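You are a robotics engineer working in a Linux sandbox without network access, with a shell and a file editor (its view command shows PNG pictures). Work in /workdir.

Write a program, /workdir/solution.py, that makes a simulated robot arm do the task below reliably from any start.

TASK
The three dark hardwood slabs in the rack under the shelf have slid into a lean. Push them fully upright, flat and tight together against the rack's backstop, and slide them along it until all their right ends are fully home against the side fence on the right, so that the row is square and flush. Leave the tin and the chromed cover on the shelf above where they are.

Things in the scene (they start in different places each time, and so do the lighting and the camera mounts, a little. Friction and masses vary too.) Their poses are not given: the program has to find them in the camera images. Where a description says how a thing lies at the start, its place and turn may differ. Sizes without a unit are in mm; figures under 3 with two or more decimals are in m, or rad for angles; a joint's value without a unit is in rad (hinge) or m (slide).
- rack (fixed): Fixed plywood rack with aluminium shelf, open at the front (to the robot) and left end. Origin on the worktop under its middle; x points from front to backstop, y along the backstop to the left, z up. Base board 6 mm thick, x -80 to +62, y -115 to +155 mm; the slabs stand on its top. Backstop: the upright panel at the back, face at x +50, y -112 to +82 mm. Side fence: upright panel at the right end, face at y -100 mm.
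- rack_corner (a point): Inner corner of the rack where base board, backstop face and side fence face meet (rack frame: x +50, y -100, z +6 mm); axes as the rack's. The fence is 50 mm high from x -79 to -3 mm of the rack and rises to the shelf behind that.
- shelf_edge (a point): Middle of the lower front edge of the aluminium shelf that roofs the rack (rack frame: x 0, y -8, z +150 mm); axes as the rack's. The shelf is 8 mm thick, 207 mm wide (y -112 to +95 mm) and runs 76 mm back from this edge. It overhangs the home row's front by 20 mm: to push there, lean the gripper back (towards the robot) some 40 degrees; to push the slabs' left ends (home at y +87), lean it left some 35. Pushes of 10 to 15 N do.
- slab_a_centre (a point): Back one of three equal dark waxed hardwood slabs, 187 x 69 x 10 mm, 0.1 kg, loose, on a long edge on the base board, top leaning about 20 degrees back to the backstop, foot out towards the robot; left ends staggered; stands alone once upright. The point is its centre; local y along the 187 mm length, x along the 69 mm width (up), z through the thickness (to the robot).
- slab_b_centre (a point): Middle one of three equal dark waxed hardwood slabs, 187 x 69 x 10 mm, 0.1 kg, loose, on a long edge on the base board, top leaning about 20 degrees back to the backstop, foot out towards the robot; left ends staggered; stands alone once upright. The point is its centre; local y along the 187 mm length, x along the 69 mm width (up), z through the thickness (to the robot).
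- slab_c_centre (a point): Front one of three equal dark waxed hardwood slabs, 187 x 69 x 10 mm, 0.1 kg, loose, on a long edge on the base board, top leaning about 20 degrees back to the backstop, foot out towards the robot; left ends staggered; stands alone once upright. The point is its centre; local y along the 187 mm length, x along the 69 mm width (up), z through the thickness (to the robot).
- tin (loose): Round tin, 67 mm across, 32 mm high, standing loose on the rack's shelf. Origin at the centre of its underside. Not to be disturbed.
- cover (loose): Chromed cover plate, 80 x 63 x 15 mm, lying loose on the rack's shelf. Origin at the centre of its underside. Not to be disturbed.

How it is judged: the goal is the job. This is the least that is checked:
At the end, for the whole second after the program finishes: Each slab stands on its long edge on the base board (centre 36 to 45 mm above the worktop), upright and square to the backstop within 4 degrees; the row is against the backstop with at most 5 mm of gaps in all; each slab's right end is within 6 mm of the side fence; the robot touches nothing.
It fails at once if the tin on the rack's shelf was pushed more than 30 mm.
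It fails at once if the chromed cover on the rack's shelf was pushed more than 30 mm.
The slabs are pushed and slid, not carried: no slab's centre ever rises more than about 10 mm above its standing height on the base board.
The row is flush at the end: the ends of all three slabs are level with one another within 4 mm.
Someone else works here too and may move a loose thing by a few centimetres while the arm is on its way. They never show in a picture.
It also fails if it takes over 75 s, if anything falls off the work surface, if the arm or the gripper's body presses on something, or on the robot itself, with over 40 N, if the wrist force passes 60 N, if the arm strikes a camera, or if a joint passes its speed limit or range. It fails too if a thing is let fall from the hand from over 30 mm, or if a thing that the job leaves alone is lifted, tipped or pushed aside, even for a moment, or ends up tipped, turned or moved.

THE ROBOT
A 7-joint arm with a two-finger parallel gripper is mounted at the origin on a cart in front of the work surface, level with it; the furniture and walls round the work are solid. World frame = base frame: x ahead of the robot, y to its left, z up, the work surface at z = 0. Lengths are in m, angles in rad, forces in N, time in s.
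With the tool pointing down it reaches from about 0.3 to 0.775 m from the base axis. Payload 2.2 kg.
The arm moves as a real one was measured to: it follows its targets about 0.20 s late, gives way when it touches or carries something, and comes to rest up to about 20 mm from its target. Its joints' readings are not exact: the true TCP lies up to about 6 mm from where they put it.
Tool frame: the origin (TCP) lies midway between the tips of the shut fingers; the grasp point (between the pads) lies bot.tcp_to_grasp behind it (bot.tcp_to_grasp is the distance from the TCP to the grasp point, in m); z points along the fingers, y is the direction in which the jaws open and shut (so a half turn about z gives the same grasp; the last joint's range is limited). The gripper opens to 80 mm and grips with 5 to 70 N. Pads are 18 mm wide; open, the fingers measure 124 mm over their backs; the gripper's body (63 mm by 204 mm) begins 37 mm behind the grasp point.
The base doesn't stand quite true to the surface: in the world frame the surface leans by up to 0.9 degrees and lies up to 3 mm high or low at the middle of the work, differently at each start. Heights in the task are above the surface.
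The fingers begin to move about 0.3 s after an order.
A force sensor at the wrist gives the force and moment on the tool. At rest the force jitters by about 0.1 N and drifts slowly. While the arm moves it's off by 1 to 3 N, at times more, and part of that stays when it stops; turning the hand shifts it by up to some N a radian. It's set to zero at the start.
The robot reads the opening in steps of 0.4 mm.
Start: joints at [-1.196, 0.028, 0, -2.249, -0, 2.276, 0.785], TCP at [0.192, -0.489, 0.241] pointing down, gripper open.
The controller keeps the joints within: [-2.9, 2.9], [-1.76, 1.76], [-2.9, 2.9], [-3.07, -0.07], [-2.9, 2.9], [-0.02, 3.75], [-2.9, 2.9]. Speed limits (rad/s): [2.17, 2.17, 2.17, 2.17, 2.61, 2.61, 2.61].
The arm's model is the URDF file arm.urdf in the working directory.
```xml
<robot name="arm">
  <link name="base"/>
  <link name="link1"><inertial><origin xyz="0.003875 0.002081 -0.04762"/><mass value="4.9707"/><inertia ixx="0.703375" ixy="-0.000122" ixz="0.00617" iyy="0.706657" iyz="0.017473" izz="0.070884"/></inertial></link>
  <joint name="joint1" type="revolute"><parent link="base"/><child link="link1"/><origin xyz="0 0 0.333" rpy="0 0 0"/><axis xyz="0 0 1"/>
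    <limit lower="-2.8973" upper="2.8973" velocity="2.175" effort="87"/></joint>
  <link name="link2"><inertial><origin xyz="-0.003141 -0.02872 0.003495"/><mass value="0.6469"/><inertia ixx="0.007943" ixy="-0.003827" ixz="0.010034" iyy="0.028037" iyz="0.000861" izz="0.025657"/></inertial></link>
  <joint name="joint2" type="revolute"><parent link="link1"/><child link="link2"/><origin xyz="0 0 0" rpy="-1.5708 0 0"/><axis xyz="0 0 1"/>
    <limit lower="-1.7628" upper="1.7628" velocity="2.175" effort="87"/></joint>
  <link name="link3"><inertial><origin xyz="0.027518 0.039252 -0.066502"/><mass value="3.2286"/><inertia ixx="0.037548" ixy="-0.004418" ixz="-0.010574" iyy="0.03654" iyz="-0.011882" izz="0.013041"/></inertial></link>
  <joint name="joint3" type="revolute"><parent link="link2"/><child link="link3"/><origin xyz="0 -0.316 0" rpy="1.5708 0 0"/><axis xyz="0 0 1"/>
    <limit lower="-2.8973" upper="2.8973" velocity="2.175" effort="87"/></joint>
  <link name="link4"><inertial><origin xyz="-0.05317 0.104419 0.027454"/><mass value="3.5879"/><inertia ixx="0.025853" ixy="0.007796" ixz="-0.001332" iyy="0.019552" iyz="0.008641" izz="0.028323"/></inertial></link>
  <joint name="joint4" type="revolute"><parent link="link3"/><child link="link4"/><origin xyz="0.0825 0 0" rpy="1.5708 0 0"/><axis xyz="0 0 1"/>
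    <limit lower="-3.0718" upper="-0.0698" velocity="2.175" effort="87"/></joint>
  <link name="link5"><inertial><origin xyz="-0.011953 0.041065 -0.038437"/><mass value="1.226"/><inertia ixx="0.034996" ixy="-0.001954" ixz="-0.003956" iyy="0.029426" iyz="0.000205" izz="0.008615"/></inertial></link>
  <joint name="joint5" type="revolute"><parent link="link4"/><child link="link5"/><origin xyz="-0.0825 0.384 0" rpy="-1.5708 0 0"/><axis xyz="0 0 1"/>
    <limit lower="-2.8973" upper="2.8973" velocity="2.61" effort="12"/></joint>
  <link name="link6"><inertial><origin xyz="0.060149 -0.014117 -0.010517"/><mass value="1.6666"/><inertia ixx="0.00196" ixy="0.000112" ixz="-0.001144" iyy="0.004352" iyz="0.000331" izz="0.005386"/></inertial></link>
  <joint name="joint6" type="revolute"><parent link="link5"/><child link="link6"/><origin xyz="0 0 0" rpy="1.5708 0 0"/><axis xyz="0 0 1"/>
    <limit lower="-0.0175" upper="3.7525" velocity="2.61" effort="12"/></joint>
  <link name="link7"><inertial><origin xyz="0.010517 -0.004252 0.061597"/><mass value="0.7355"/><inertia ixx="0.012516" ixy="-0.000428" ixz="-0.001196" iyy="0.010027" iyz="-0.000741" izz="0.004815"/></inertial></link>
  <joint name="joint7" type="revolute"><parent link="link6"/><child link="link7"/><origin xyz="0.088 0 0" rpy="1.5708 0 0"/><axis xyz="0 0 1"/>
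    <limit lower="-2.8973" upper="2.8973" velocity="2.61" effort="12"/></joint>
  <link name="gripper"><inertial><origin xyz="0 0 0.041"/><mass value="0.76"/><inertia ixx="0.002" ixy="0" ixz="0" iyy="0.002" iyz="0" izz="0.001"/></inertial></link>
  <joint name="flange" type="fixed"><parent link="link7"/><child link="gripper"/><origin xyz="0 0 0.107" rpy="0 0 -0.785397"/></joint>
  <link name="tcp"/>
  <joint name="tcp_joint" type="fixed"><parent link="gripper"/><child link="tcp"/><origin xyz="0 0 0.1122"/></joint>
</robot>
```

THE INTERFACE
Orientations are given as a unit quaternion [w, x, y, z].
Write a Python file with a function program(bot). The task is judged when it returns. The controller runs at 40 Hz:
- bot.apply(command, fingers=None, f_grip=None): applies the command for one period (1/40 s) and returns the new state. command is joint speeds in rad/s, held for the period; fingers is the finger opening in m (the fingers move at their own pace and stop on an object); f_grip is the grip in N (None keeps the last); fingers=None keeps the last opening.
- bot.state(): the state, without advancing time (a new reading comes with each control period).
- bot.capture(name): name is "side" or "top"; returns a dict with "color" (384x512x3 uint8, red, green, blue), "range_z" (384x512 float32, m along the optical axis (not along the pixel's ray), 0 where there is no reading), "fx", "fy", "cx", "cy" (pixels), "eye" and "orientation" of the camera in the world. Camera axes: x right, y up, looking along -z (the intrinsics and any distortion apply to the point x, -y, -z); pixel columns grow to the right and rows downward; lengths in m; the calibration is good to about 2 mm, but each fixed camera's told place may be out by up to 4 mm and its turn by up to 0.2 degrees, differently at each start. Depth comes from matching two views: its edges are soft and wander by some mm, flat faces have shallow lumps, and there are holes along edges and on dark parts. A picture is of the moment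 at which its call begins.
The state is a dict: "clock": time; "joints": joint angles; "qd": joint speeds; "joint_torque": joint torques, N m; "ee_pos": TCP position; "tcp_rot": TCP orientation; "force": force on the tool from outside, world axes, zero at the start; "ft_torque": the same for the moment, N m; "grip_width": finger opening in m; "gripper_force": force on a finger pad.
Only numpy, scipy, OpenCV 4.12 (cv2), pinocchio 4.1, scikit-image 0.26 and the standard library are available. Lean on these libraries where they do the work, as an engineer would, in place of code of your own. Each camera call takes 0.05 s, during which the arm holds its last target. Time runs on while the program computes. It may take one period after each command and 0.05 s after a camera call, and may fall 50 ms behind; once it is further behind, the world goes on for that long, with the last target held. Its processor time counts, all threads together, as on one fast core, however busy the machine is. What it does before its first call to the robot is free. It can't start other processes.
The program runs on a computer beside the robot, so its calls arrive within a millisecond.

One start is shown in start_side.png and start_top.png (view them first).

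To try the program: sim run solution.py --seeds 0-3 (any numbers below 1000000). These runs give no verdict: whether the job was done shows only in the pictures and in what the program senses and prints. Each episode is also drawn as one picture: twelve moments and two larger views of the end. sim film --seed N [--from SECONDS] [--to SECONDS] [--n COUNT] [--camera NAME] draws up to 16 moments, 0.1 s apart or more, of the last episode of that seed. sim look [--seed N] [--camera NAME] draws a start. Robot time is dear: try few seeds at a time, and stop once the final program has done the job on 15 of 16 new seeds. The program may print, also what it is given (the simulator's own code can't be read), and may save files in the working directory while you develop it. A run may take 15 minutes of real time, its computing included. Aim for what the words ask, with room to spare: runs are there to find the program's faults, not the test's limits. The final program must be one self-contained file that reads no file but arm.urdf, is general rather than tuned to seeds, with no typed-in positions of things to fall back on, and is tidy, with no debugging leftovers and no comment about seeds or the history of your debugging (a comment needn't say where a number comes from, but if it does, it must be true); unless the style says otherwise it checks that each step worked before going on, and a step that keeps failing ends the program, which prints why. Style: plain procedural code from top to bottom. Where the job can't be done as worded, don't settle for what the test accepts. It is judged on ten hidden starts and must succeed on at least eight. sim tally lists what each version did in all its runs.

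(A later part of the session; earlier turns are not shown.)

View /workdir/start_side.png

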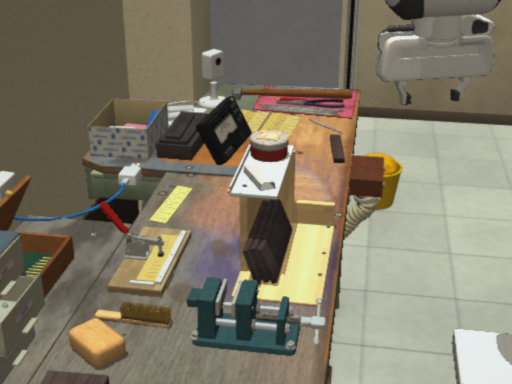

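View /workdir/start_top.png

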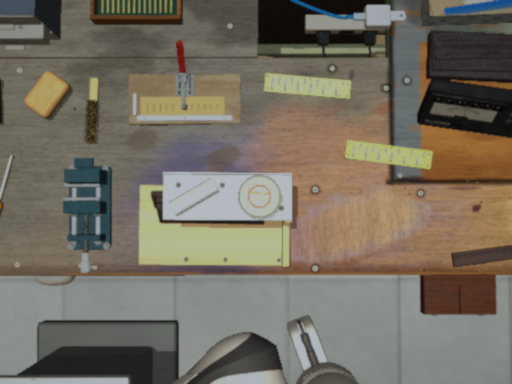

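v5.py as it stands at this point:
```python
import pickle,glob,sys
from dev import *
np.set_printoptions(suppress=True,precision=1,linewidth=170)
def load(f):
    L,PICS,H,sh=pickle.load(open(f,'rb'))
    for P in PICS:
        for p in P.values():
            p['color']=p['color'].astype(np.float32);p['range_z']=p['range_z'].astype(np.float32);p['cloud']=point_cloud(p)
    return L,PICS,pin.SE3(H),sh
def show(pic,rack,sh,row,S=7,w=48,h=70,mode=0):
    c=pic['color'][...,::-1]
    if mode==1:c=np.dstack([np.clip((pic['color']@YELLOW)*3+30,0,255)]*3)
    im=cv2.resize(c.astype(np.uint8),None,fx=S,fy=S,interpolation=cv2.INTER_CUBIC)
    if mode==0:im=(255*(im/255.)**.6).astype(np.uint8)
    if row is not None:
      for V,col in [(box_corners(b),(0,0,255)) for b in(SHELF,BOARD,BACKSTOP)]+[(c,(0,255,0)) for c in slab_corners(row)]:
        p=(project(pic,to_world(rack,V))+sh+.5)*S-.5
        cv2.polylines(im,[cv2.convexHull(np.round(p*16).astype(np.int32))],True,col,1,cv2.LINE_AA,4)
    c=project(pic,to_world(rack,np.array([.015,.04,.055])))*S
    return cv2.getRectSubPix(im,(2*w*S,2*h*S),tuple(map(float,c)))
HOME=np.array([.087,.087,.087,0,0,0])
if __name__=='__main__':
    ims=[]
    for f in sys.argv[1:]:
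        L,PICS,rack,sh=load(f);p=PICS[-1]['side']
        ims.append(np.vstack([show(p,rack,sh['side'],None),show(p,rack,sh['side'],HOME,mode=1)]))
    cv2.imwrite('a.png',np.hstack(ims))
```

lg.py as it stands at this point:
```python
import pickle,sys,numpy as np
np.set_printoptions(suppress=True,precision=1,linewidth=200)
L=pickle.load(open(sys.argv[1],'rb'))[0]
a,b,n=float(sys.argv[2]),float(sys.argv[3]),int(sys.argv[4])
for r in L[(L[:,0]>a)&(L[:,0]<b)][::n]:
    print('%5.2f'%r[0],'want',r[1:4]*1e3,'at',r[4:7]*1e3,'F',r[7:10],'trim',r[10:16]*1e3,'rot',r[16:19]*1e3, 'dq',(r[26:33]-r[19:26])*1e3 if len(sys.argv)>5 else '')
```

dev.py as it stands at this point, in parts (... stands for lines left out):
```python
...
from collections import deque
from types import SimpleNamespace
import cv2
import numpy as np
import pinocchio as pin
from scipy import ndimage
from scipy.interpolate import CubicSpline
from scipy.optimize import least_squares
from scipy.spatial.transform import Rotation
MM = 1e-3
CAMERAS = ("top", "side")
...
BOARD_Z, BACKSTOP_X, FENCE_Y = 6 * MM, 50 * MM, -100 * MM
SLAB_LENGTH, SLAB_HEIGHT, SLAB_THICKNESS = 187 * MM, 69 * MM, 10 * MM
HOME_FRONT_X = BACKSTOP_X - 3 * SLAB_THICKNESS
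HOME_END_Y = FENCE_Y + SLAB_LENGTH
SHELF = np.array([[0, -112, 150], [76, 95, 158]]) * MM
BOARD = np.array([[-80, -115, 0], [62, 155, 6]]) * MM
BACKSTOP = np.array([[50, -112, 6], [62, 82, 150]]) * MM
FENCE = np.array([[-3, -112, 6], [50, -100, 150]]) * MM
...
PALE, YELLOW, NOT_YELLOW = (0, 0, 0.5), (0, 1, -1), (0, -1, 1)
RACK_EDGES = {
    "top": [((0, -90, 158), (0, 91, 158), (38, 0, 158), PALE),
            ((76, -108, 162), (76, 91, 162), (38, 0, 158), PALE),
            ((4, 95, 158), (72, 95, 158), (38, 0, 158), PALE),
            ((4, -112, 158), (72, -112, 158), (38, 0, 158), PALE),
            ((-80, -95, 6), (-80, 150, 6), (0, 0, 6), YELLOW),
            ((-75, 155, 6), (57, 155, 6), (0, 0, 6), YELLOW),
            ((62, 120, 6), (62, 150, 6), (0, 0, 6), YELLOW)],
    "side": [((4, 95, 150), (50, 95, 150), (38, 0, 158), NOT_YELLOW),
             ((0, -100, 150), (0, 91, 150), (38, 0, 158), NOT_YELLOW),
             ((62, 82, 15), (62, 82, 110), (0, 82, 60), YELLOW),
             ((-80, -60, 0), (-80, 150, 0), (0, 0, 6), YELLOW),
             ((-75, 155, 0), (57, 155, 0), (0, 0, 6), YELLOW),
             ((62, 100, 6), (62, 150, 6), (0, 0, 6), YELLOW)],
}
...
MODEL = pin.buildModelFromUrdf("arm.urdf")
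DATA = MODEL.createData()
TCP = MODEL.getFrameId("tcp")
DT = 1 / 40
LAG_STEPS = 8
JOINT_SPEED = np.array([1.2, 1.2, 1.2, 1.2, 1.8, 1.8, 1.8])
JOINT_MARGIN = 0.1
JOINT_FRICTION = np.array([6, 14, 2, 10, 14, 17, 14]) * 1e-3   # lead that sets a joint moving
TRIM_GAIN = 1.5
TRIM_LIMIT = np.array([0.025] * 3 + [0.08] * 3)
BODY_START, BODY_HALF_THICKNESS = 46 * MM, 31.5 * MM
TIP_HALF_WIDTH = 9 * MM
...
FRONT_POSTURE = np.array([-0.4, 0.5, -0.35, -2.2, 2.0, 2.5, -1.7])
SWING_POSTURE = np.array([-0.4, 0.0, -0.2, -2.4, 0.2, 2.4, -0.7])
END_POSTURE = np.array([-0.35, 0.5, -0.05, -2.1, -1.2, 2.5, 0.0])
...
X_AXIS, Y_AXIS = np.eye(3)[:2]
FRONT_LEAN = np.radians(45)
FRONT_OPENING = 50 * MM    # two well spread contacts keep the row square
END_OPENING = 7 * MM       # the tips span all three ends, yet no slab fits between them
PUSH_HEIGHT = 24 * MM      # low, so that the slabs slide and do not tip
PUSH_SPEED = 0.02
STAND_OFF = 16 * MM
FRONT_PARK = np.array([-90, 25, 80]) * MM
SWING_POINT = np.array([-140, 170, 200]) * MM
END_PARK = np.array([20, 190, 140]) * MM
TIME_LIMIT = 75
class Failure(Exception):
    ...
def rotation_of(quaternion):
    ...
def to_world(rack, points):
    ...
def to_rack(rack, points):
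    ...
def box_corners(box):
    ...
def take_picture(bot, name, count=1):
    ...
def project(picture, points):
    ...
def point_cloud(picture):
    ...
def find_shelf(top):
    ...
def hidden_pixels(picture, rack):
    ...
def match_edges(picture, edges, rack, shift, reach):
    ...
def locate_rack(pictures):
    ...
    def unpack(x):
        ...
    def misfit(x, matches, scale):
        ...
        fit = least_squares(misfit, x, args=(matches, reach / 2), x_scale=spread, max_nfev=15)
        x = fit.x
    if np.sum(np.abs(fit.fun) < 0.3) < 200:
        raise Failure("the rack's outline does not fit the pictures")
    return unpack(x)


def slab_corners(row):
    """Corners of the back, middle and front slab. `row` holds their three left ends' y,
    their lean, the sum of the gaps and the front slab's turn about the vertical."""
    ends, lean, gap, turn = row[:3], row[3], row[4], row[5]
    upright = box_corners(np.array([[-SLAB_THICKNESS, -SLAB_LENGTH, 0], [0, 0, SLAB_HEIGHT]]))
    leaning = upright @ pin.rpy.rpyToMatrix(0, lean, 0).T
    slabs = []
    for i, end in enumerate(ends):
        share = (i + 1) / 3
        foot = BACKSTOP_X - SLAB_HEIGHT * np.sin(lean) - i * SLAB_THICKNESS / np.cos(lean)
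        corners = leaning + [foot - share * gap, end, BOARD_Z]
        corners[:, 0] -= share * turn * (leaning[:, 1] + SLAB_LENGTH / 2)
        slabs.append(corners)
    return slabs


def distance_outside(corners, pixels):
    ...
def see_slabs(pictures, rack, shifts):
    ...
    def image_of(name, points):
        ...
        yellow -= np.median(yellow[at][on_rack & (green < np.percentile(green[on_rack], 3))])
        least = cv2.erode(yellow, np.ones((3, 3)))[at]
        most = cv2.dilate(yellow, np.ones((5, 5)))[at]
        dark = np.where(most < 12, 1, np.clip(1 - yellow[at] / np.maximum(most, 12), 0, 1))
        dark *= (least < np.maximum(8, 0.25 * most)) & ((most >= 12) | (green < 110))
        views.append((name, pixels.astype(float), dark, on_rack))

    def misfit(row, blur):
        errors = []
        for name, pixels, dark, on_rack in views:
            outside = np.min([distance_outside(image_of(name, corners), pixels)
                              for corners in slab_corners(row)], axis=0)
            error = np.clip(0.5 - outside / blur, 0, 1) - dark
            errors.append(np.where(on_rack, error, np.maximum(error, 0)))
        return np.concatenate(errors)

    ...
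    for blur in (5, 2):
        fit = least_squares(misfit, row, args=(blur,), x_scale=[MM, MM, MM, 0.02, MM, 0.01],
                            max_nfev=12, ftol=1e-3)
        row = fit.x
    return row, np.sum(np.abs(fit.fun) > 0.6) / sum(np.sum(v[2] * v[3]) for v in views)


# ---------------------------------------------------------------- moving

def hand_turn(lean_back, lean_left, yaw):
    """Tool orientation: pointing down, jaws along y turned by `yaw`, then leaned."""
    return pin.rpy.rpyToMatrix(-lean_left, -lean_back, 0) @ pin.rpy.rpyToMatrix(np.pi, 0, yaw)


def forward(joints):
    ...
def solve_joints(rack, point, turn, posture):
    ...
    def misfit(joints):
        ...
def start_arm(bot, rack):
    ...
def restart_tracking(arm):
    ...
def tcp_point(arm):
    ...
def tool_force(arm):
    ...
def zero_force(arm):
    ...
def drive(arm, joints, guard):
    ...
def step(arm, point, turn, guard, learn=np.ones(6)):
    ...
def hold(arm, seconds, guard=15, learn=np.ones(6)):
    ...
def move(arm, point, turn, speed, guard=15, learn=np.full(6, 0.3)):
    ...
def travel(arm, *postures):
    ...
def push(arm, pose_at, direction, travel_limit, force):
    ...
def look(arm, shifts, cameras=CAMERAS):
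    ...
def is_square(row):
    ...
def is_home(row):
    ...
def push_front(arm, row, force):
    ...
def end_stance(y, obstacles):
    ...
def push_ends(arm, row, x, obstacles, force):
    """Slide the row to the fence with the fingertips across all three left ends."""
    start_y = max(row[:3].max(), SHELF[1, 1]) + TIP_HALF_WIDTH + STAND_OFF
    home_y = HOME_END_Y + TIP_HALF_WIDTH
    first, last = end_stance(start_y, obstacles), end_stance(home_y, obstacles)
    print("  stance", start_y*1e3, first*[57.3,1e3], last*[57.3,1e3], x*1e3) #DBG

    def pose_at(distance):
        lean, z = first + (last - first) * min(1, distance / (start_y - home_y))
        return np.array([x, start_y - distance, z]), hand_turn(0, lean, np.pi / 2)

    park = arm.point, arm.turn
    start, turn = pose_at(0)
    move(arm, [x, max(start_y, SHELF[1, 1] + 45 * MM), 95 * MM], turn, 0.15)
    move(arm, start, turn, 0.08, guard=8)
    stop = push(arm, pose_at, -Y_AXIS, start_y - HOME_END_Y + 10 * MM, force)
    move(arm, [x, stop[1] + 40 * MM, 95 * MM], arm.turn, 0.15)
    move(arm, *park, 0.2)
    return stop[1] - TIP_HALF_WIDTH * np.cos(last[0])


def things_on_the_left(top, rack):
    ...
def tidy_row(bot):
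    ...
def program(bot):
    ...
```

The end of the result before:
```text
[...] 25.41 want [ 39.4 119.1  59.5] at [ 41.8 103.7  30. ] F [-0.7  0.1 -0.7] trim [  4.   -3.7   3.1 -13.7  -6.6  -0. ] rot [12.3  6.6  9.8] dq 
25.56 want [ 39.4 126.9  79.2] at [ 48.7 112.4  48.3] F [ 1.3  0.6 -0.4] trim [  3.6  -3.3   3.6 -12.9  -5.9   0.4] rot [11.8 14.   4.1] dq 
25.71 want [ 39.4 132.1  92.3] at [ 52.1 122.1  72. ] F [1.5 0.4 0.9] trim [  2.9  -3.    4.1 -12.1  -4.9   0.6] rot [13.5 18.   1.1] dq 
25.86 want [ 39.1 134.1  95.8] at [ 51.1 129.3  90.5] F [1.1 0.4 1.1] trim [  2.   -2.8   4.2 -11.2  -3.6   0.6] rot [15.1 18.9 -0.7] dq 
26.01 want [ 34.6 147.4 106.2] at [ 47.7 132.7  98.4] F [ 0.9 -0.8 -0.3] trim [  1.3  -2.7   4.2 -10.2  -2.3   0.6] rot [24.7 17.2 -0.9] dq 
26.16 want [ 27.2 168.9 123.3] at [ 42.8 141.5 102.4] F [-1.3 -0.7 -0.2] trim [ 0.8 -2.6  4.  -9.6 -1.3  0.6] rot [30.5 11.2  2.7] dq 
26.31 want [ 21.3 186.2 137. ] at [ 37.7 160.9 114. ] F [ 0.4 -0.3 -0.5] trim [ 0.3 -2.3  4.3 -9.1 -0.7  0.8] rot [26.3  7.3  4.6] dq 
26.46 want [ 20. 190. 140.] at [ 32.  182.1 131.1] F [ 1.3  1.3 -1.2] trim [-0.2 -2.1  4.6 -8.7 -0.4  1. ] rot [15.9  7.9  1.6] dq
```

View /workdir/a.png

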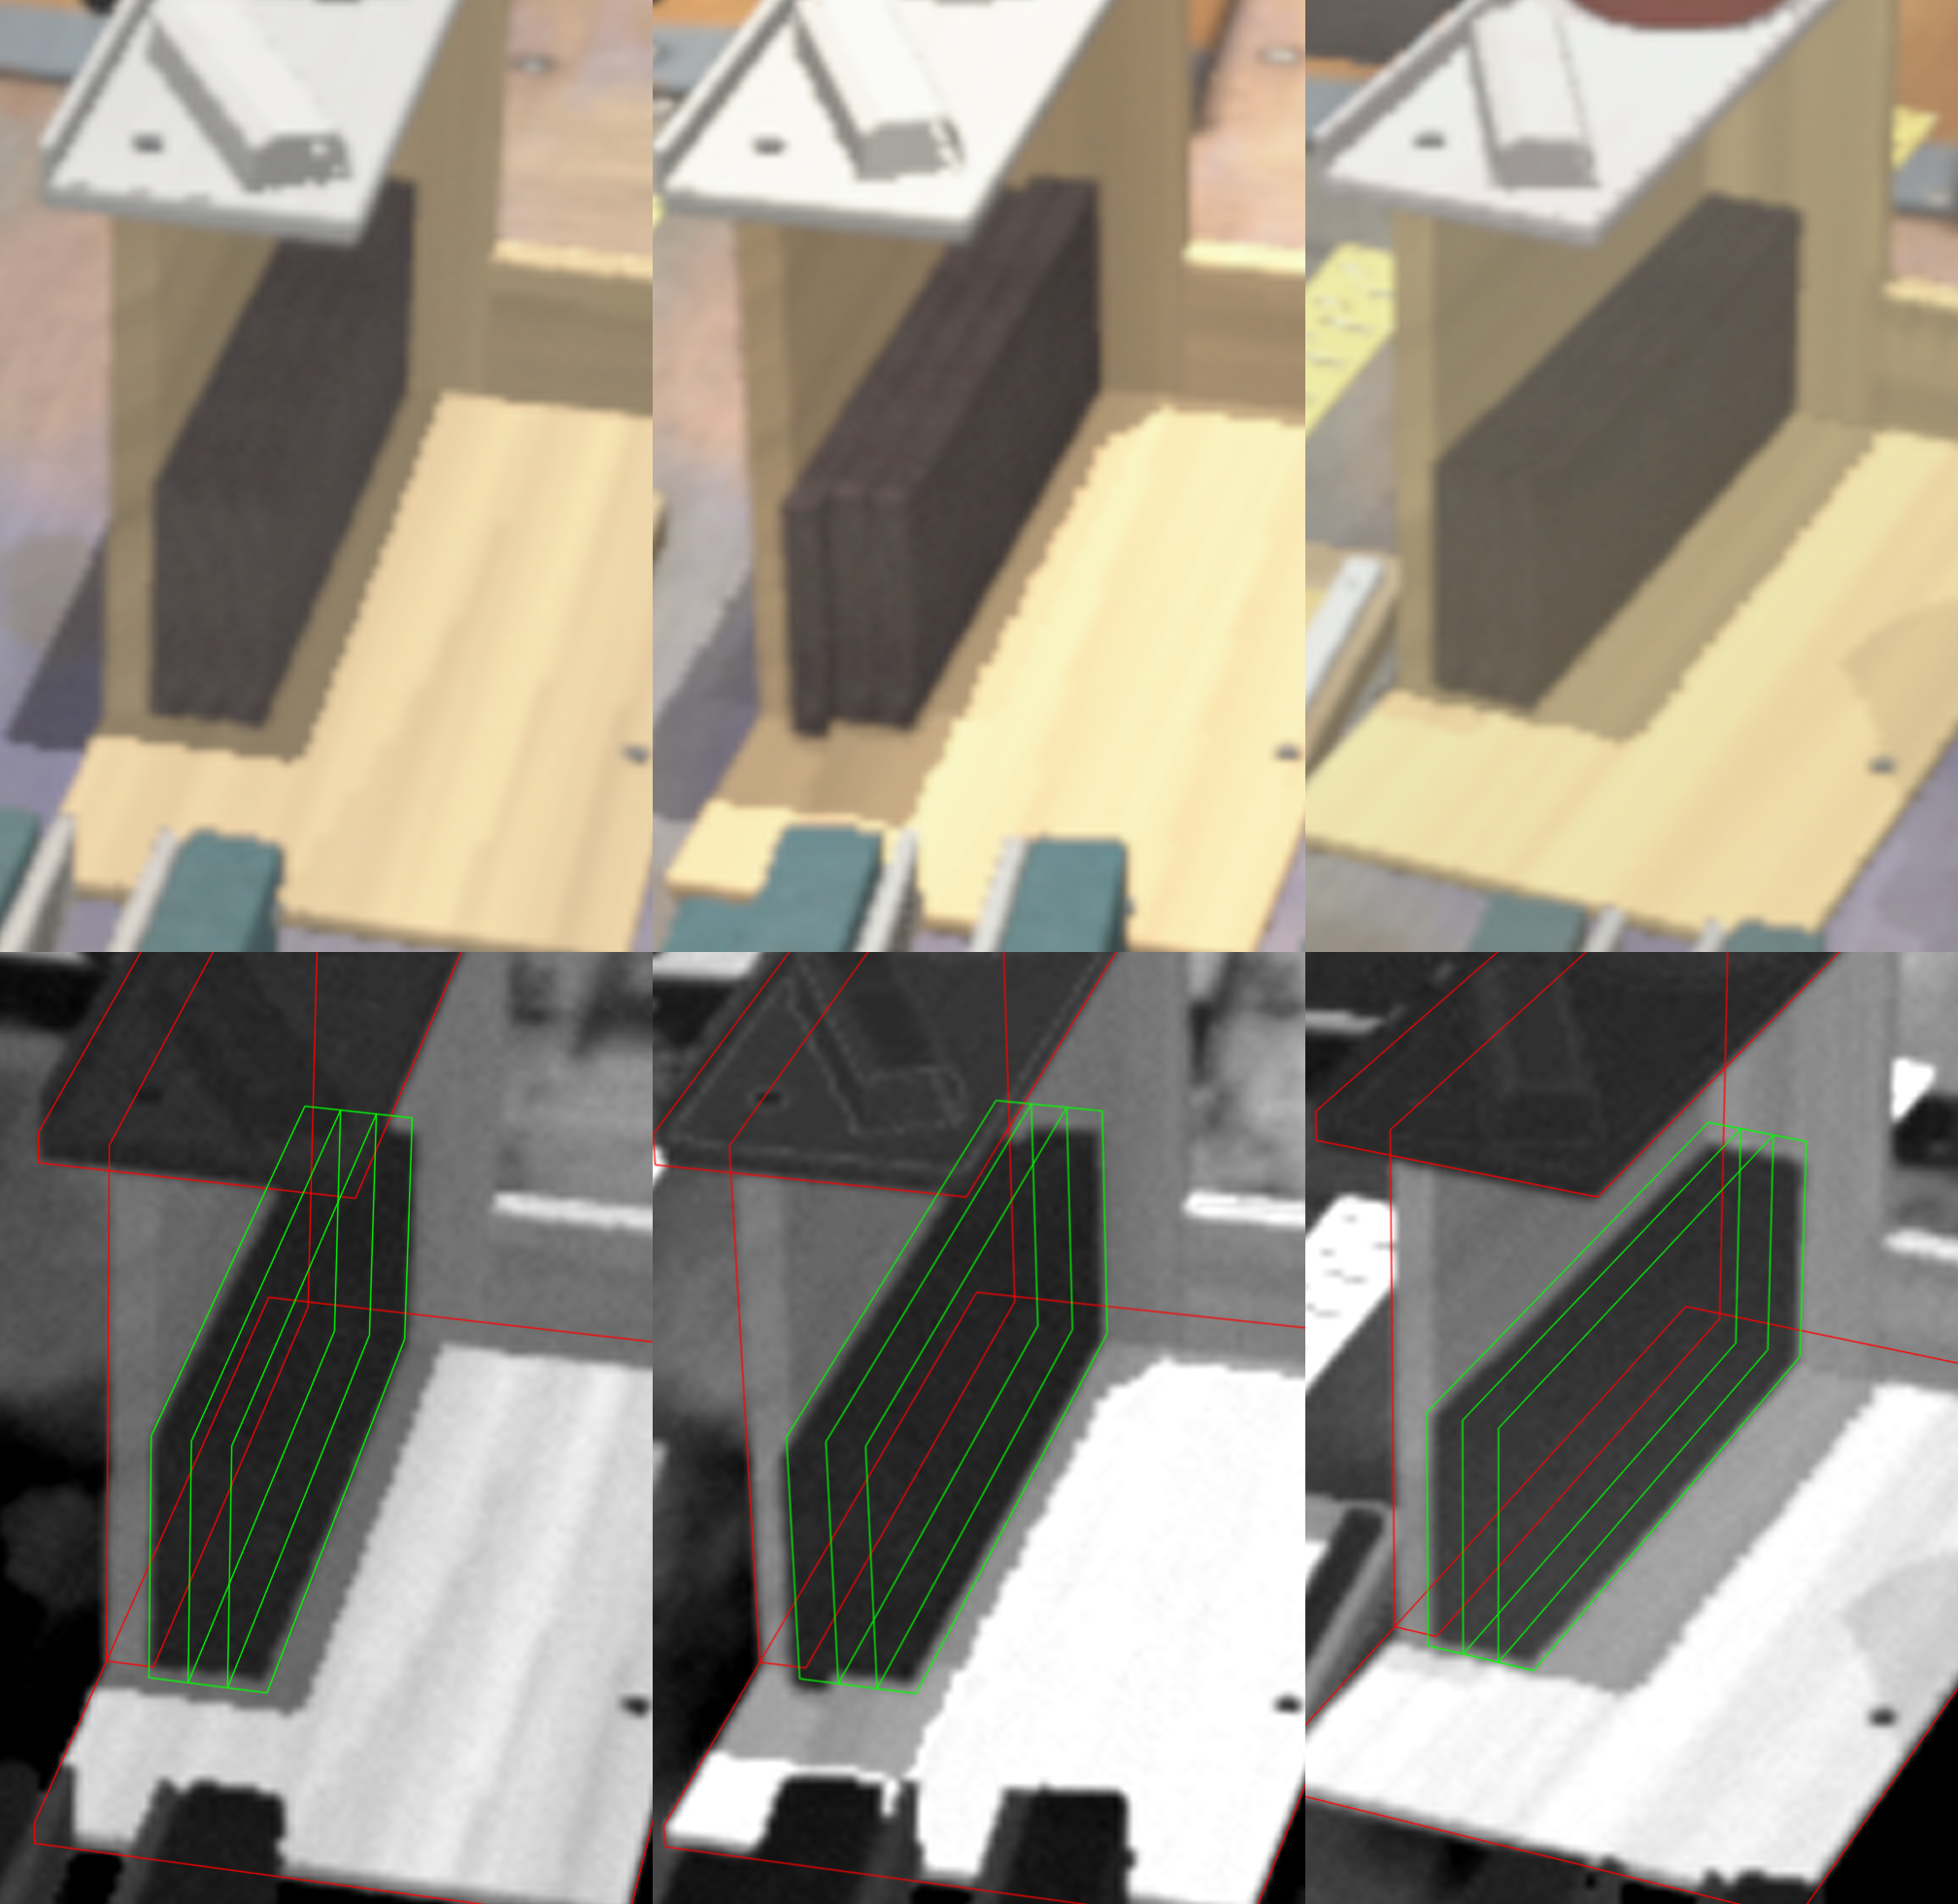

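```bash
cd /workdir; python - <<'E'
s=open('dev.py').read()
s=s.replace('''    move(arm, [x, stop[1] + 40 * MM''','''    print("grip",arm.state["grip_width"])
    arm.opening=0; turn=arm.turn; y0=stop[1]+14*MM
    for dx in (8,15,18,21,24,27,30,-8,-13,-16,-19,-22,-25):
        p=np.array([x+dx*MM,y0,PUSH_HEIGHT]); move(arm,[arm.point[0],y0,PUSH_HEIGHT],turn,.1) ; move(arm,p,turn,.08); hold(arm,.5); zero_force(arm); d=0
        while tool_force(arm)[1]<3 and tcp_point(arm)[1]>stop[1]-8*MM:
            d+=.02*DT; step(arm,p-d*Y_AXIS,turn,20,np.array([1,0,1,1,1,1]))
        print(dx,round(arm.state["clock"],1),(tcp_point(arm)-[x,stop[1],0])*1e3,tool_force(arm))
    raise Failure("probe")
    move(arm, [x, stop[1] + 40 * MM''').replace("data/run_","data/probe_")
open('probe.py','w').write(s)
E
sim run probe.py --seeds 5; sim film --seed 5 --camera wrist --n 2
```

```text
seed 5: ran (60.21 s, 0.31 s of it while the program computed)
  peaks (forces smoothed over 0.04 s; joint_speed as a share of its limit): {'wrist_N': 13.52, 'joint_speed': 0.64}
  printed:
      rack [ 486.5 -344.5    0.5] [ 0.3  0.1 -5.8]
      see 3.8 [116.8 132.5 133.   20.5   0.3   0. ] 0.019
      stop 10.2 [18.1 39.2 22.7] [44.1 39.5 24. ] [-12.6   1.5   4.4]
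      see 12.6 [114.8 132.1 130.9  -1.7   0.6   0.5] 0.018
      see 16.7 [115.8 131.7 129.6  -1.7   4.2  -2.1] 0.0
      stance 156.717360877696 [28.  31.5] [38. 24.] 39.42981134104979
      stop 24.0 [39.8 93.2 24. ] [39.4 77.4 24. ] [-6.1  9.8  3.9]
    grip 0.0071400000000000005
    8 27.5 [ 8.6  1.  23.6] [-1.   3.1  1.2]
    15 30.2 [16.2 -0.3 24.5] [-0.1  3.   1.5]
    18 32.6 [17.9 -0.3 21.5] [-0.6  3.2  1.8]
    21 35.0 [19.6 -0.4 24.2] [-1.4  3.7  0.4]
    24 37.8 [23.9 -0.6 26. ] [-0.9  3.2  1.1]
    27 40.4 [26.8 -0.8 24.8] [-1.8  3.2  1.2]
    30 43.0 [29.  -5.4 23.7] [-0.3  3.3  1.2]
    -8 45.7 [-11.9   1.   22.3] [-0.9  3.2  1.4]
    -13 48.3 [-15.    0.9  23.6] [-0.7  3.1  1.5]
    -16 50.9 [-18.3  -0.   23.3] [-0.7  3.  -0.2]
    -19 53.6 [-21.1  -0.   23.4] [-1.1  3.1  0.9]
    -22 56.2 [-24.1   0.   23.4] [-1.6  3.2  0.7]
    -25 58.9 [-27.1  -0.1  23.4] [-1.6  3.5  0.9]
    Stopped: probe.
seed 5 drawn, picture: /workdir/pics/film_12_5.png
1 run
refused: cameras: side, top
```

```bash
cd /workdir; cat > v6.py <<'E'
from v5 import *
L,P,rack,sh=load('data/run_4865.pkl')
a=[show(P[i]['side'],rack,sh['side'],None) for i in (2,4,5)]
L,P,rack,sh=load('data/probe_4865.pkl')
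L,P,rack,sh=load('data/run_5161.pkl')
b=[show(P[i]['side'],rack,sh['side'],None) for i in (2,4,5)]
cv2.imwrite('a.png',np.vstack([np.hstack(a),np.hstack(b)]))
E
python v6.py;  python lg.py data/probe_4865.pkl 22 27.6 5 | cut -c1-90
```

View /workdir/a.png

```text
22.01 want [ 39.4 103.2  24.9] at [ 39.7 106.8  25.9] F [-0.1  1.1  1.1] trim [  4.2  -4.8
22.13 want [ 39.4 100.7  24.6] at [ 39.6 104.3  25.5] F [-0.6  2.2  0.7] trim [  4.2  -4.8
22.26 want [39.4 98.2 24.3] at [ 39.6 101.8  25.1] F [-0.3  2.   1.5] trim [  4.2  -4.8   
22.38 want [39.4 95.7 24. ] at [39.5 99.4 24.7] F [-0.2  2.   1.5] trim [  4.2  -4.8   3.1
22.51 want [39.4 93.2 24. ] at [39.4 96.8 24.4] F [-0.7  1.4  1. ] trim [  4.1  -4.8   3.1
22.63 want [39.4 90.7 24. ] at [39.3 93.9 24.2] F [-1.3  4.3  2.1] trim [  4.2  -4.8   3. 
22.76 want [39.4 88.6 24. ] at [39.5 93.9 24.2] F [-2.3  4.2  2. ] trim [  4.2  -4.8   3. 
22.88 want [39.4 86.5 24. ] at [39.5 93.8 24.2] F [-3.1  5.3  2.1] trim [  4.2  -4.8   2.9
23.01 want [39.4 84.6 24. ] at [39.5 93.7 24.2] F [-3.8  6.5  2.7] trim [  4.2  -4.8   2.9
23.13 want [39.4 82.9 24. ] at [39.5 93.7 24.2] F [-4.5  7.3  3.1] trim [  4.2  -4.8   2.9
23.26 want [39.4 81.5 24. ] at [39.6 93.6 24.1] F [-5.2  8.1  3.4] trim [  4.2  -4.8   2.9
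23.38 want [39.4 80.3 24. ] at [39.6 93.6 24.1] F [-5.7  8.7  4. ] trim [  4.2  -4.8   2.9
23.51 want [39.4 79.2 24. ] at [39.6 93.5 24.1] F [-5.8  9.2  4.2] trim [  4.2  -4.8   2.9
23.63 want [39.4 78.2 24. ] at [39.7 93.5 24.1] F [-6.5  9.7  4.3] trim [  4.2  -4.8   2.9
23.76 want [39.4 77.4 24. ] at [39.7 93.4 24.1] F [-4.5  8.4  3.1] trim [  4.2  -4.8   2.9
23.88 want [39.4 77.4 24. ] at [39.9 93.2 24. ] F [-5.9  9.8  4. ] trim [  4.2  -4.8   2.9
24.01 want [39.4 77.4 24. ] at [39.9 93.2 24. ] F [-6.   9.6  4.1] trim [  4.2  -4.8   2.9
24.13 want [39.4 78.3 24. ] at [39.9 93.2 24. ] F [-6.1  9.5  4.1] trim [  4.2  -4.8   2.9
24.26 want [39.4 81.7 24. ] at [39.9 93.4 24. ] F [-4.7  6.8  3.3] trim [  4.2  -4.8   2.9
24.38 want [39.4 87.  24. ] at [39.8 93.4 23.9] F [-3.4  6.2  3.5] trim [  4.2  -4.8   2.9
24.51 want [39.4 93.2 24. ] at [39.9 93.7 24. ] F [-3.3  3.9  1.7] trim [  4.2  -4.8   2.9
24.63 want [39.4 99.  24. ] at [39.9 94.1 24.1] F [-1.6  0.9  0.3] trim [  4.2  -4.8   2.9
24.76 want [ 39.4 103.3  24. ] at [39.8 95.  24.2] F [-1.1 -0.7 -0.7] trim [  4.2  -4.8   
24.88 want [ 39.4 105.2  24. ] at [40.  96.7 24.3] F [-1.3 -1.1 -0.5] trim [  4.2  -4.8   
25.01 want [ 39.4 105.4  24. ] at [40.3 98.6 24.4] F [-2.  -0.7 -0.4] trim [  4.1  -4.5   
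25.13 want [ 39.4 106.1  24. ] at [40.4 99.6 24.4] F [-1.8 -1.2 -0.3] trim [  4.1  -4.2   
25.26 want [ 39.4 106.8  24. ] at [ 40.6 100.1  24.5] F [ 0.5 -0.4 -0.2] trim [  4.   -3.8
25.38 want [ 39.4 107.2  24. ] at [ 41.4 102.2  24.6] F [ 0.2 -0.1  0.1] trim [  4.   -3.6
25.51 want [ 40.2 107.2  24. ] at [ 42.  104.2  24.6] F [ 0.4 -0.   0. ] trim [  3.8  -3.3
25.63 want [ 42.8 107.2  24. ] at [ 43.2 104.7  25.2] F [ 0.3  0.1 -0.2] trim [  3.7  -3.2
25.76 want [ 45.8 107.2  24. ] at [ 43.4 104.4  25. ] F [ 0.  -0.3  0.3] trim [  3.5  -3. 
25.88 want [ 47.4 107.2  24. ] at [ 43.2 104.   23.3] F [-0.1 -0.1  0.4] trim [  3.5  -2.9
26.01 want [ 47.4 107.2  24. ] at [ 44.4 103.3  22.4] F [ 0.7 -0.2 -0.4] trim [ 3.8 -2.3  
26.13 want [ 47.4 107.2  24. ] at [ 45.7 103.   22.5] F [0.3 0.3 0.1] trim [ 4.3 -1.6  3.1
26.26 want [ 47.4 107.2  24. ] at [ 47.3 102.8  23.6] F [ 0.1  0.2 -0.1] trim [ 4.5 -0.8  
26.38 want [ 47.4 107.2  24. ] at [ 49.  102.8  24.7] F [ 0.6  0.1 -0.1] trim [ 4.3  0.1  
26.51 want [ 47.4 105.2  24. ] at [ 49.6 103.3  24.9] F [-0.6  0.2 -0.1] trim [ 4.   0.2  
26.63 want [ 47.4 102.7  24. ] at [ 49.6 103.2  24.9] F [-0.5  0.2 -0.3] trim [ 3.6  0.2  
26.76 want [ 47.4 100.2  24. ] at [ 50.1 102.8  25.1] F [-0.5  0.1 -0.1] trim [3.1 0.2 2.8
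26.88 want [47.4 97.7 24. ] at [ 50.1 101.5  25.1] F [-0.9  0.5  0.2] trim [2.6 0.2 2.6 1.
27.01 want [47.4 95.2 24. ] at [49.6 99.3 25. ] F [-0.   0.7 -0. ] trim [2.2 0.2 2.4 2.3 6
27.13 want [47.4 92.7 24. ] at [48.8 97.3 24.4] F [0.5 0.2 0.5] trim [1.8 0.2 2.3 2.5 6.9 
27.26 want [47.4 90.2 24. ] at [48.1 95.4 23.8] F [-0.6 -0.   0.2] trim [1.6 0.2 2.2 2.4 6
27.38 want [47.4 87.7 24. ] at [48.  94.3 23.6] F [-0.9  2.5  0.8] trim [1.5 0.2 2.3 2.  6
27.51 want [47.4 85.2 24. ] at [48.  94.3 23.6] F [-1.   2.8  1.3] trim [1.4 0.2 2.4 1.2 5
```

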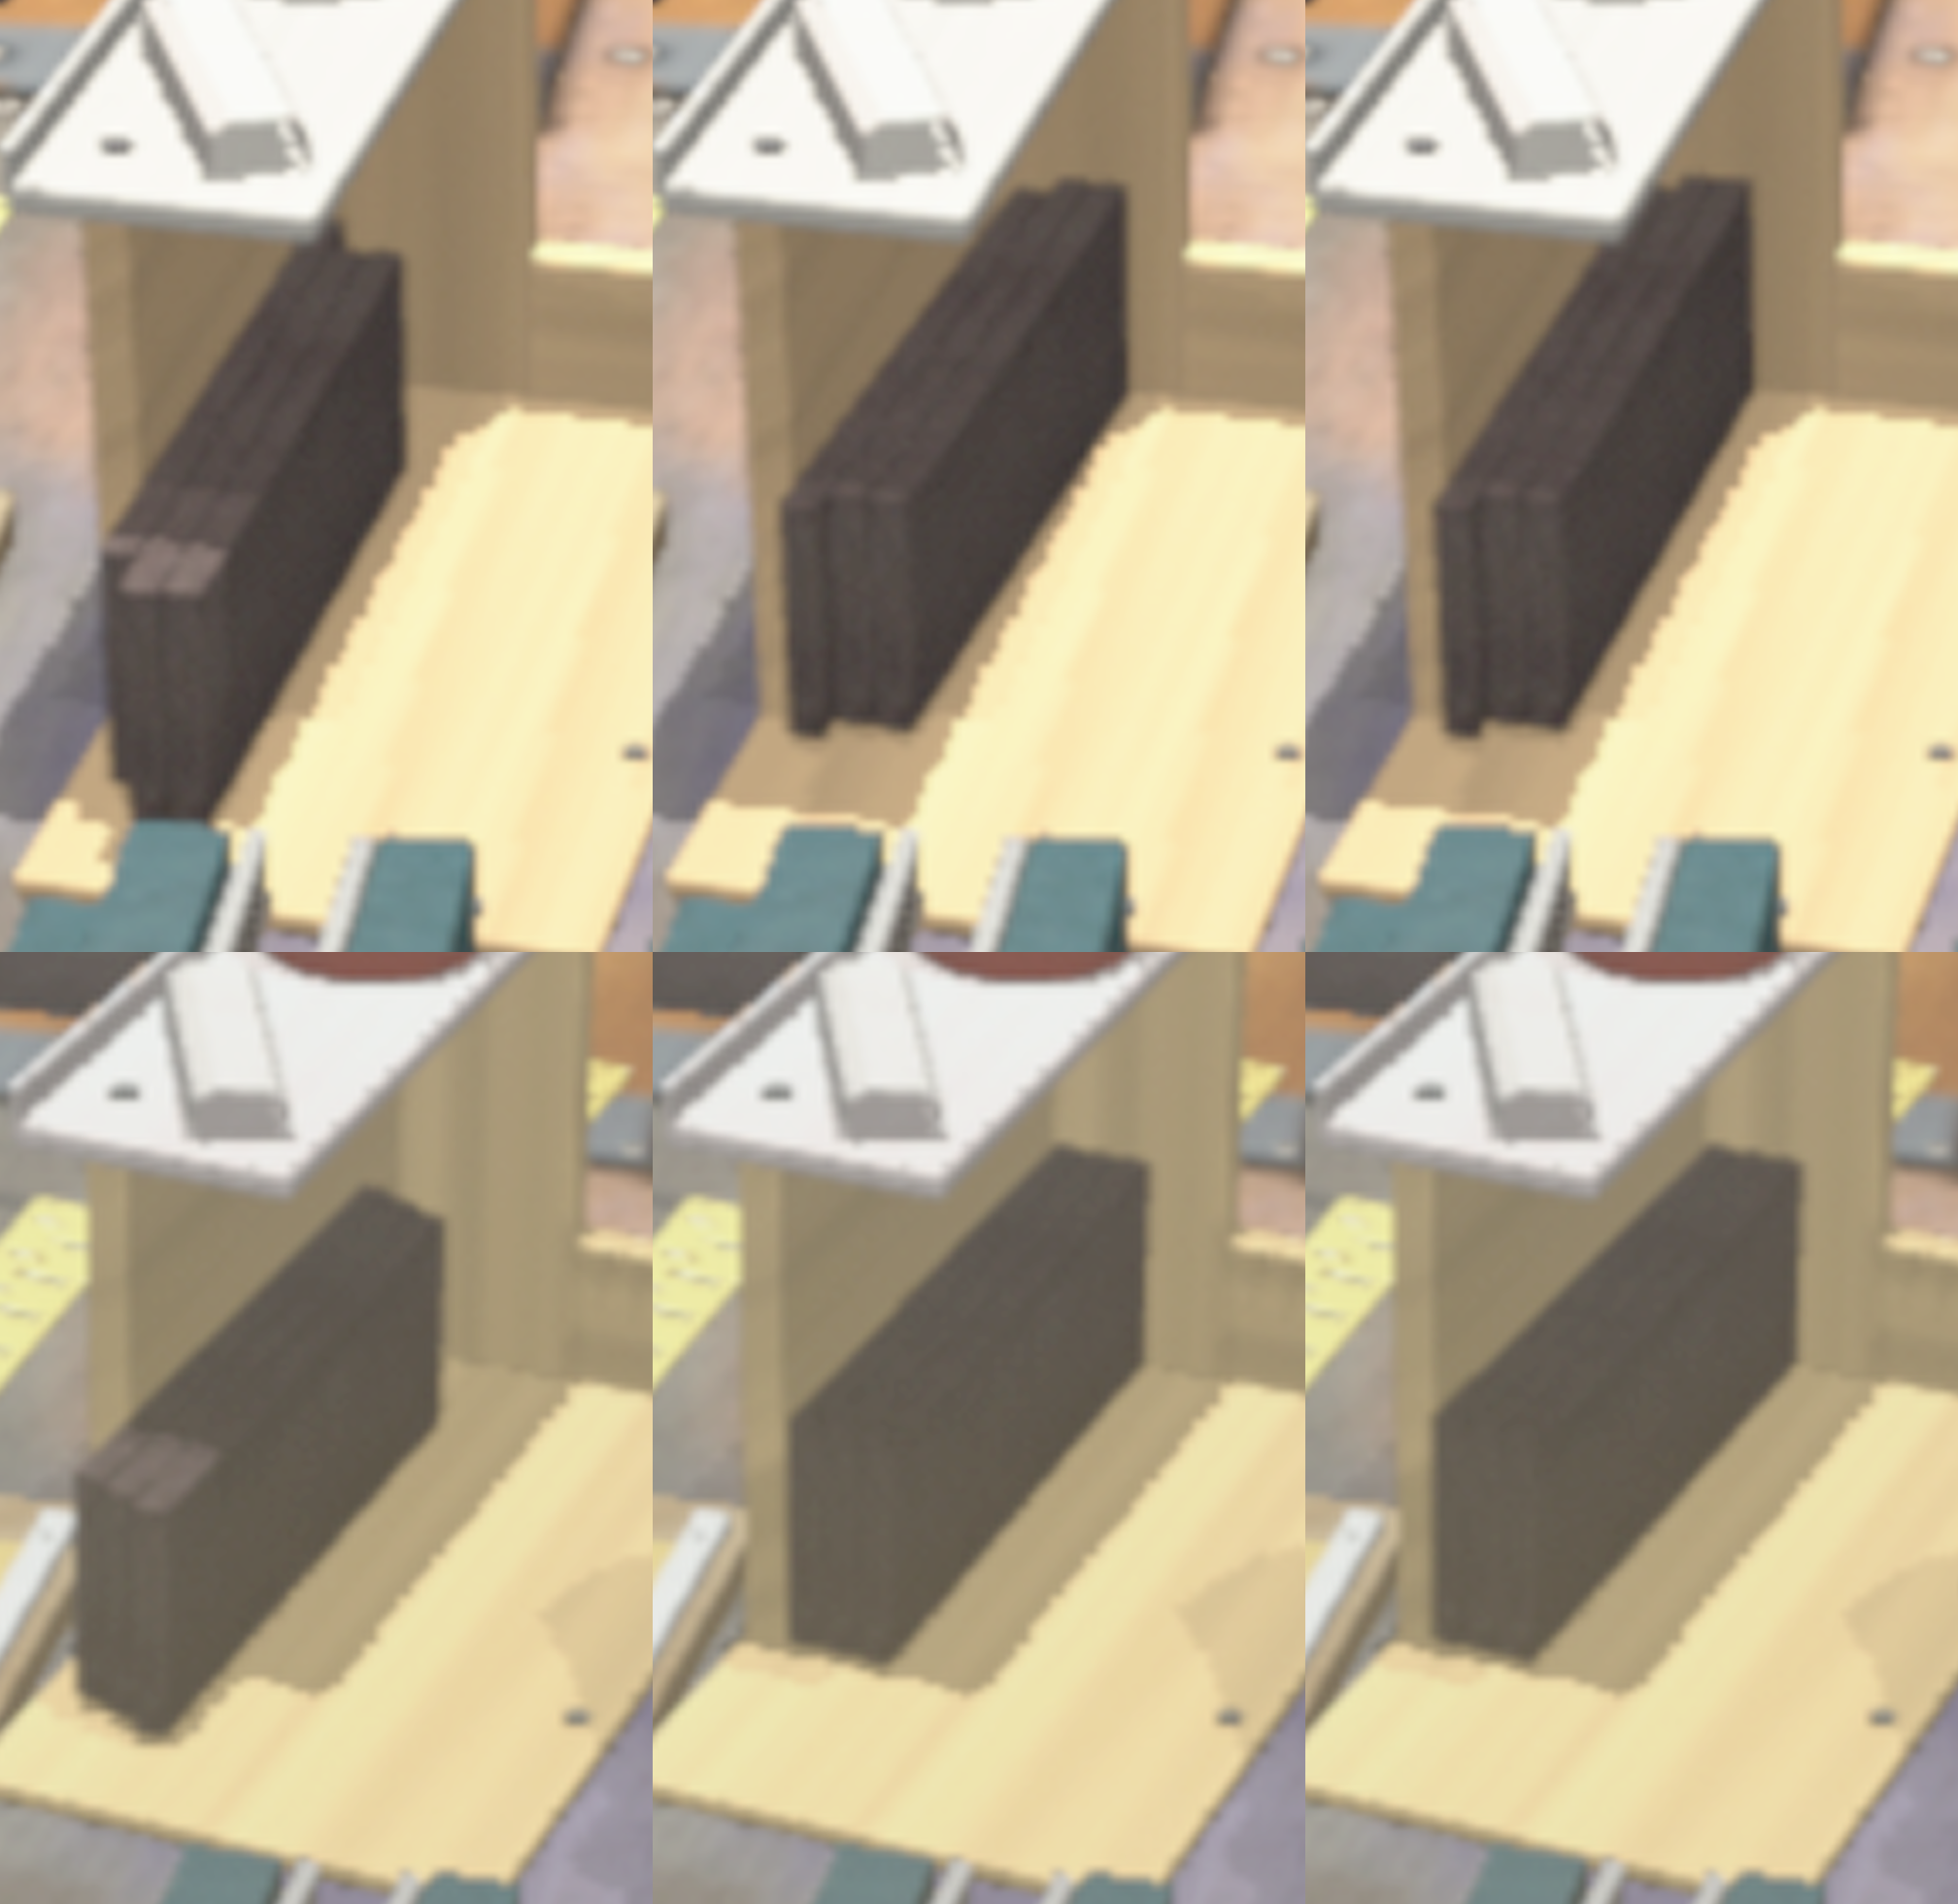

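```bash
cd /workdir; python - <<'E'
s=open('dev.py').read()
s=s.replace('''def slab_corners(row):''','''def slab_corners(row, inset=0):''')
s=s.replace('''    upright = box_corners(np.array([[-SLAB_THICKNESS, -SLAB_LENGTH, 0], [0, 0, SLAB_HEIGHT]]))
''','''    upright = box_corners(np.array([[-SLAB_THICKNESS, inset - SLAB_LENGTH, inset],
                                    [0, -inset, SLAB_HEIGHT - inset]]))
''')
a=s.index('    def misfit(row, blur)');b=s.index('# ---------------------------------------------------------------- moving')
s=s[:a]+'''    # After the row come the silhouette's own small errors: how far the rounded edges and the
    # blur draw it in (m, pixels), and how far it lies to the side of the rack's fit (pixels).
    usual, spread = np.array([1.5 * MM, 0.3, 0]), np.array([1 * MM, 0.15, 0.15])

    def misfit(x, blur):
        errors = []
        for name, pixels, dark, on_rack in views:
            outside = np.min([distance_outside(image_of(name, corners) + [x[8], 0], pixels)
                              for corners in slab_corners(x[:6], x[6])], axis=0)
            error = np.clip(0.5 - (outside + x[7]) / blur, 0, 1) - dark
            errors.append(np.where(on_rack, error, np.maximum(error, 0)))
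        return np.concatenate(errors + [0.3 * (x[6:] - usual) / spread])

    guesses = [np.array([end, end, end, lean, 0, 0, *usual])
               for end in HOME_END_Y + np.arange(0, 81, 10) * MM for lean in (0, 0.17, 0.35)]
    x = min(guesses, key=lambda guess: np.sum(misfit(guess, 2) ** 2))
    for blur in (5, 2.5):
        fit = least_squares(misfit, x, args=(blur,), max_nfev=20, ftol=1e-4,
                            x_scale=[MM, MM, MM, 0.02, MM, 0.01, MM, 0.5, 0.5])
        x = fit.x
    see_slabs.x=x #DBG
    return x[:6], np.sum(np.abs(fit.fun) > 0.6) / max(1, sum(np.sum(v[2] * v[3]) for v in views))


'''+s[b:]
open('dev.py','w').write(s)
E
cat > v7.py <<'E'
from v5 import *
import time
for f in sys.argv[1:]:
    L,PICS,rack,sh=load(f);print(f)
    for P in PICS[1:]:
        t=time.process_time();row,e=see_slabs(P,rack,sh)
        print('  ',len(P),see_slabs.x*[1e3,1e3,1e3,57.3,1e3,57.3,1e3,1,1],round(e,3),round(time.process_time()-t,2))
E
OPENBLAS_NUM_THREADS=1 python v7.py data/run_*; for f in 4534 5161; do python lg.py data/run_$f.pkl 18 23.5 10 | cut -c1-80; done
```

```text
data/run_4534.pkl
   2 [119.6 110.9 123.4  19.8   1.5  -0.2   2.3  -0.    0.1] 0.002 0.23
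   2 [120.1 112.7 123.3  -0.2  -0.1  -0.2   1.9   0.3   0.1] 0.002 0.15
   1 [119.  111.6 122.    0.7 -10.8   6.7   1.3   0.3  -0. ] 0.01 0.1
   2 [89.8 89.  89.7 -0.1  1.7 -1.8  2.5  0.4  0.3] 0.002 0.15
   2 [89.2 88.7 89.   0.1  0.6 -1.1  2.5  0.4  0.2] 0.004 0.17
data/run_4865.pkl
   2 [120.7 135.2 134.7  21.7   0.2  -0.3   1.4   0.5   0.3] 0.001 0.19
   2 [119.9 135.8 134.4   0.5  -0.1  -0.3   2.7   0.4   0.1] 0.0 0.27
   1 [118.3 134.2 132.   -0.2   1.2  -0.8   1.6   0.3  -0. ] 0.0 0.15
   2 [99.9 91.3 93.8  0.2  4.5 -3.2  3.1  0.4  0.5] 0.057 0.2
   2 [97.7 91.4 91.3  0.4  0.1 -0.6  2.8  0.4  0.2] 0.066 0.14
data/run_5161.pkl
   2 [120.9 123.3 129.8  22.6  -0.3  -0.3   1.3   0.5   0.7] 0.006 0.19
   2 [119.7 123.8 128.5  -0.1   0.3  -0.1   2.2   0.5   0.7] 0.01 0.2
   1 [117.  121.  125.3   0.2  -1.3   0.6   1.8   0.4  -0. ] 0.0 0.09
   2 [88.9 92.5 93.   0.2  2.6  0.2  1.8  0.8  0.6] 0.072 0.15
   2 [89.9 92.  92.8  0.4  1.  -0.8  1.8  0.7  0.4] 0.09 0.15
   2 [89.9 91.9 92.4  0.4  1.1 -0.7  1.8  0.7  0.3] 0.092 0.17
   2 [89.7 91.6 92.9  0.4  1.  -0.8  1.9  0.7  0.4] 0.091 0.14
18.01 want [ 39.6 145.   66. ] at [ 40.5 148.5  80.4] F [-0.5 -0.5  0. ] trim [ 
18.26 want [ 39.6 145.   46.4] at [ 39.6 149.5  62. ] F [ 0.2  0.5 -0.4] trim [ 
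18.51 want [ 39.6 145.   31.7] at [ 39.1 148.9  42.1] F [ 0.5 -0.3  0.5] trim [ 
18.76 want [ 39.6 145.   27. ] at [ 39.8 148.4  28.4] F [-0.8  0.1 -0.8] trim [ 
19.01 want [ 39.6 145.   27. ] at [ 41.1 147.2  25.1] F [-0.8 -0.1 -0.3] trim [ 
19.26 want [ 39.6 145.   27. ] at [ 41.6 145.4  25.8] F [-0.8 -0.1  0.3] trim [ 
19.51 want [ 39.6 143.5  26.9] at [ 41.5 144.6  26. ] F [ 0.3 -0.2 -0.6] trim [ 
19.76 want [ 39.6 138.5  26.6] at [ 41.1 139.5  27.6] F [ 0.7  0.1 -0.2] trim [ 
20.01 want [ 39.6 133.5  26.3] at [ 38.7 132.3  27.5] F [ 0.   0.7 -0.1] trim [ 
20.26 want [ 39.6 128.5  26. ] at [ 37.4 129.6  26.3] F [-0.   0.4 -0.2] trim [ 
20.51 want [ 39.6 123.5  25.7] at [ 37.8 125.9  26.2] F [-0.6  1.8  0.6] trim [ 
20.76 want [ 39.6 118.5  25.4] at [ 38.1 122.3  25.9] F [-0.8  1.4  0.1] trim [ 
21.01 want [ 39.6 113.5  25.1] at [ 38.6 117.5  25.5] F [-0.3  2.3  0.2] trim [ 
21.26 want [ 39.6 108.5  24.8] at [ 39.  112.7  25.1] F [-0.5  2.3  0.5] trim [ 
21.51 want [ 39.6 103.5  24.5] at [ 39.2 107.6  24.7] F [-0.2  2.5  0.8] trim [ 
21.76 want [39.6 98.5 24.2] at [ 39.4 102.2  24.3] F [0.1 2.2 0.7] trim [ 2.1 -4
22.01 want [39.6 93.5 24. ] at [39.5 97.3 24. ] F [-0.4  2.3  0.5] trim [ 2.2 -4
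22.26 want [39.6 88.6 24. ] at [39.6 96.1 23.8] F [-2.2  4.8  2.3] trim [ 2.2 -4
22.51 want [39.6 84.9 24. ] at [39.6 95.8 23.7] F [-3.3  7.1  3.7] trim [ 2.3 -4
22.76 want [39.6 82.  24. ] at [39.6 95.6 23.6] F [-3.5  8.6  4.6] trim [ 2.3 -4
23.01 want [39.6 79.9 24. ] at [39.6 95.5 23.5] F [-4.   9.7  5.5] trim [ 2.3 -4
23.26 want [39.6 79.1 24. ] at [39.7 95.4 23.4] F [-4.7 10.9  6.1] trim [ 2.3 -4
18.01 want [ 40.9 147.6  42.3] at [ 40.6 152.3  56.7] F [0.3 0.3 1. ] trim [ 2.4
18.26 want [ 40.9 147.6  28.4] at [ 40.3 151.2  37.5] F [-0.1 -0.1 -0.4] trim [ 
18.51 want [ 40.9 147.6  24. ] at [ 40.9 150.9  25.2] F [0.1 0.1 0.7] trim [  2.
18.76 want [ 40.9 147.6  24. ] at [ 41.9 149.9  22.6] F [-0.5  0.7  1.1] trim [ 
19.01 want [ 40.9 147.6  24. ] at [ 42.2 148.2  23.1] F [-0.2  0.4  0.7] trim [ 
19.26 want [ 40.9 146.1  24. ] at [ 42.  147.1  23.2] F [ 0.1 -0.3 -0.1] trim [ 
19.51 want [ 40.9 141.1  24. ] at [ 41.  140.6  23.8] F [-0.2 -0.3  0.1] trim [ 
19.76 want [ 40.9 136.1  24. ] at [ 41.  135.9  24.3] F [-0.1 -0.  -0.4] trim [ 
20.01 want [ 40.9 131.1  24. ] at [ 41.1 131.4  24.3] F [ 0.8 -0.4 -0. ] trim [ 
20.26 want [ 40.9 126.1  24. ] at [ 41.1 126.8  24.2] F [-0.   0.6  0.6] trim [ 
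20.51 want [ 40.9 121.1  24. ] at [ 41.3 123.3  24.4] F [-0.2  0.8  0.1] trim [ 
20.76 want [ 40.9 116.1  24. ] at [ 41.4 119.   24.6] F [ 0.   0.7 -0.6] trim [ 
21.01 want [ 40.9 111.1  24. ] at [ 40.7 114.6  24.4] F [-0.4  1.5  0.3] trim [ 
21.26 want [ 40.9 106.1  24. ] at [ 41.  111.7  24.6] F [-0.5  2.5  1.5] trim [ 
21.51 want [ 40.9 101.2  24. ] at [ 41.5 109.3  24.9] F [-2.5  5.   3.8] trim [ 
21.76 want [40.9 97.3 24. ] at [ 41.6 108.9  24.9] F [-3.5  6.1  5.1] trim [  0.
22.01 want [40.9 94.1 24. ] at [ 41.9 108.4  25. ] F [-3.9  7.8  5.7] trim [  0.
22.26 want [40.9 91.5 24. ] at [ 42.5 107.7  25.2] F [-3.4  8.6  5.7] trim [  0.
22.51 want [40.9 89.3 24. ] at [ 43.3 106.7  25.5] F [-3.9  8.8  6.1] trim [  0.
22.76 want [40.9 87.3 24. ] at [ 44.  105.9  25.9] F [-4.5  9.   6.3] trim [  0.
23.01 want [40.9 84.6 24. ] at [43.9 98.5 27.1] F [0.2 2.5 2. ] trim [  0.4  -5.
23.26 want [40.9 81.1 24. ] at [42.3 91.4 26.1] F [-1.2  7.3  4.1] trim [  0.1
```

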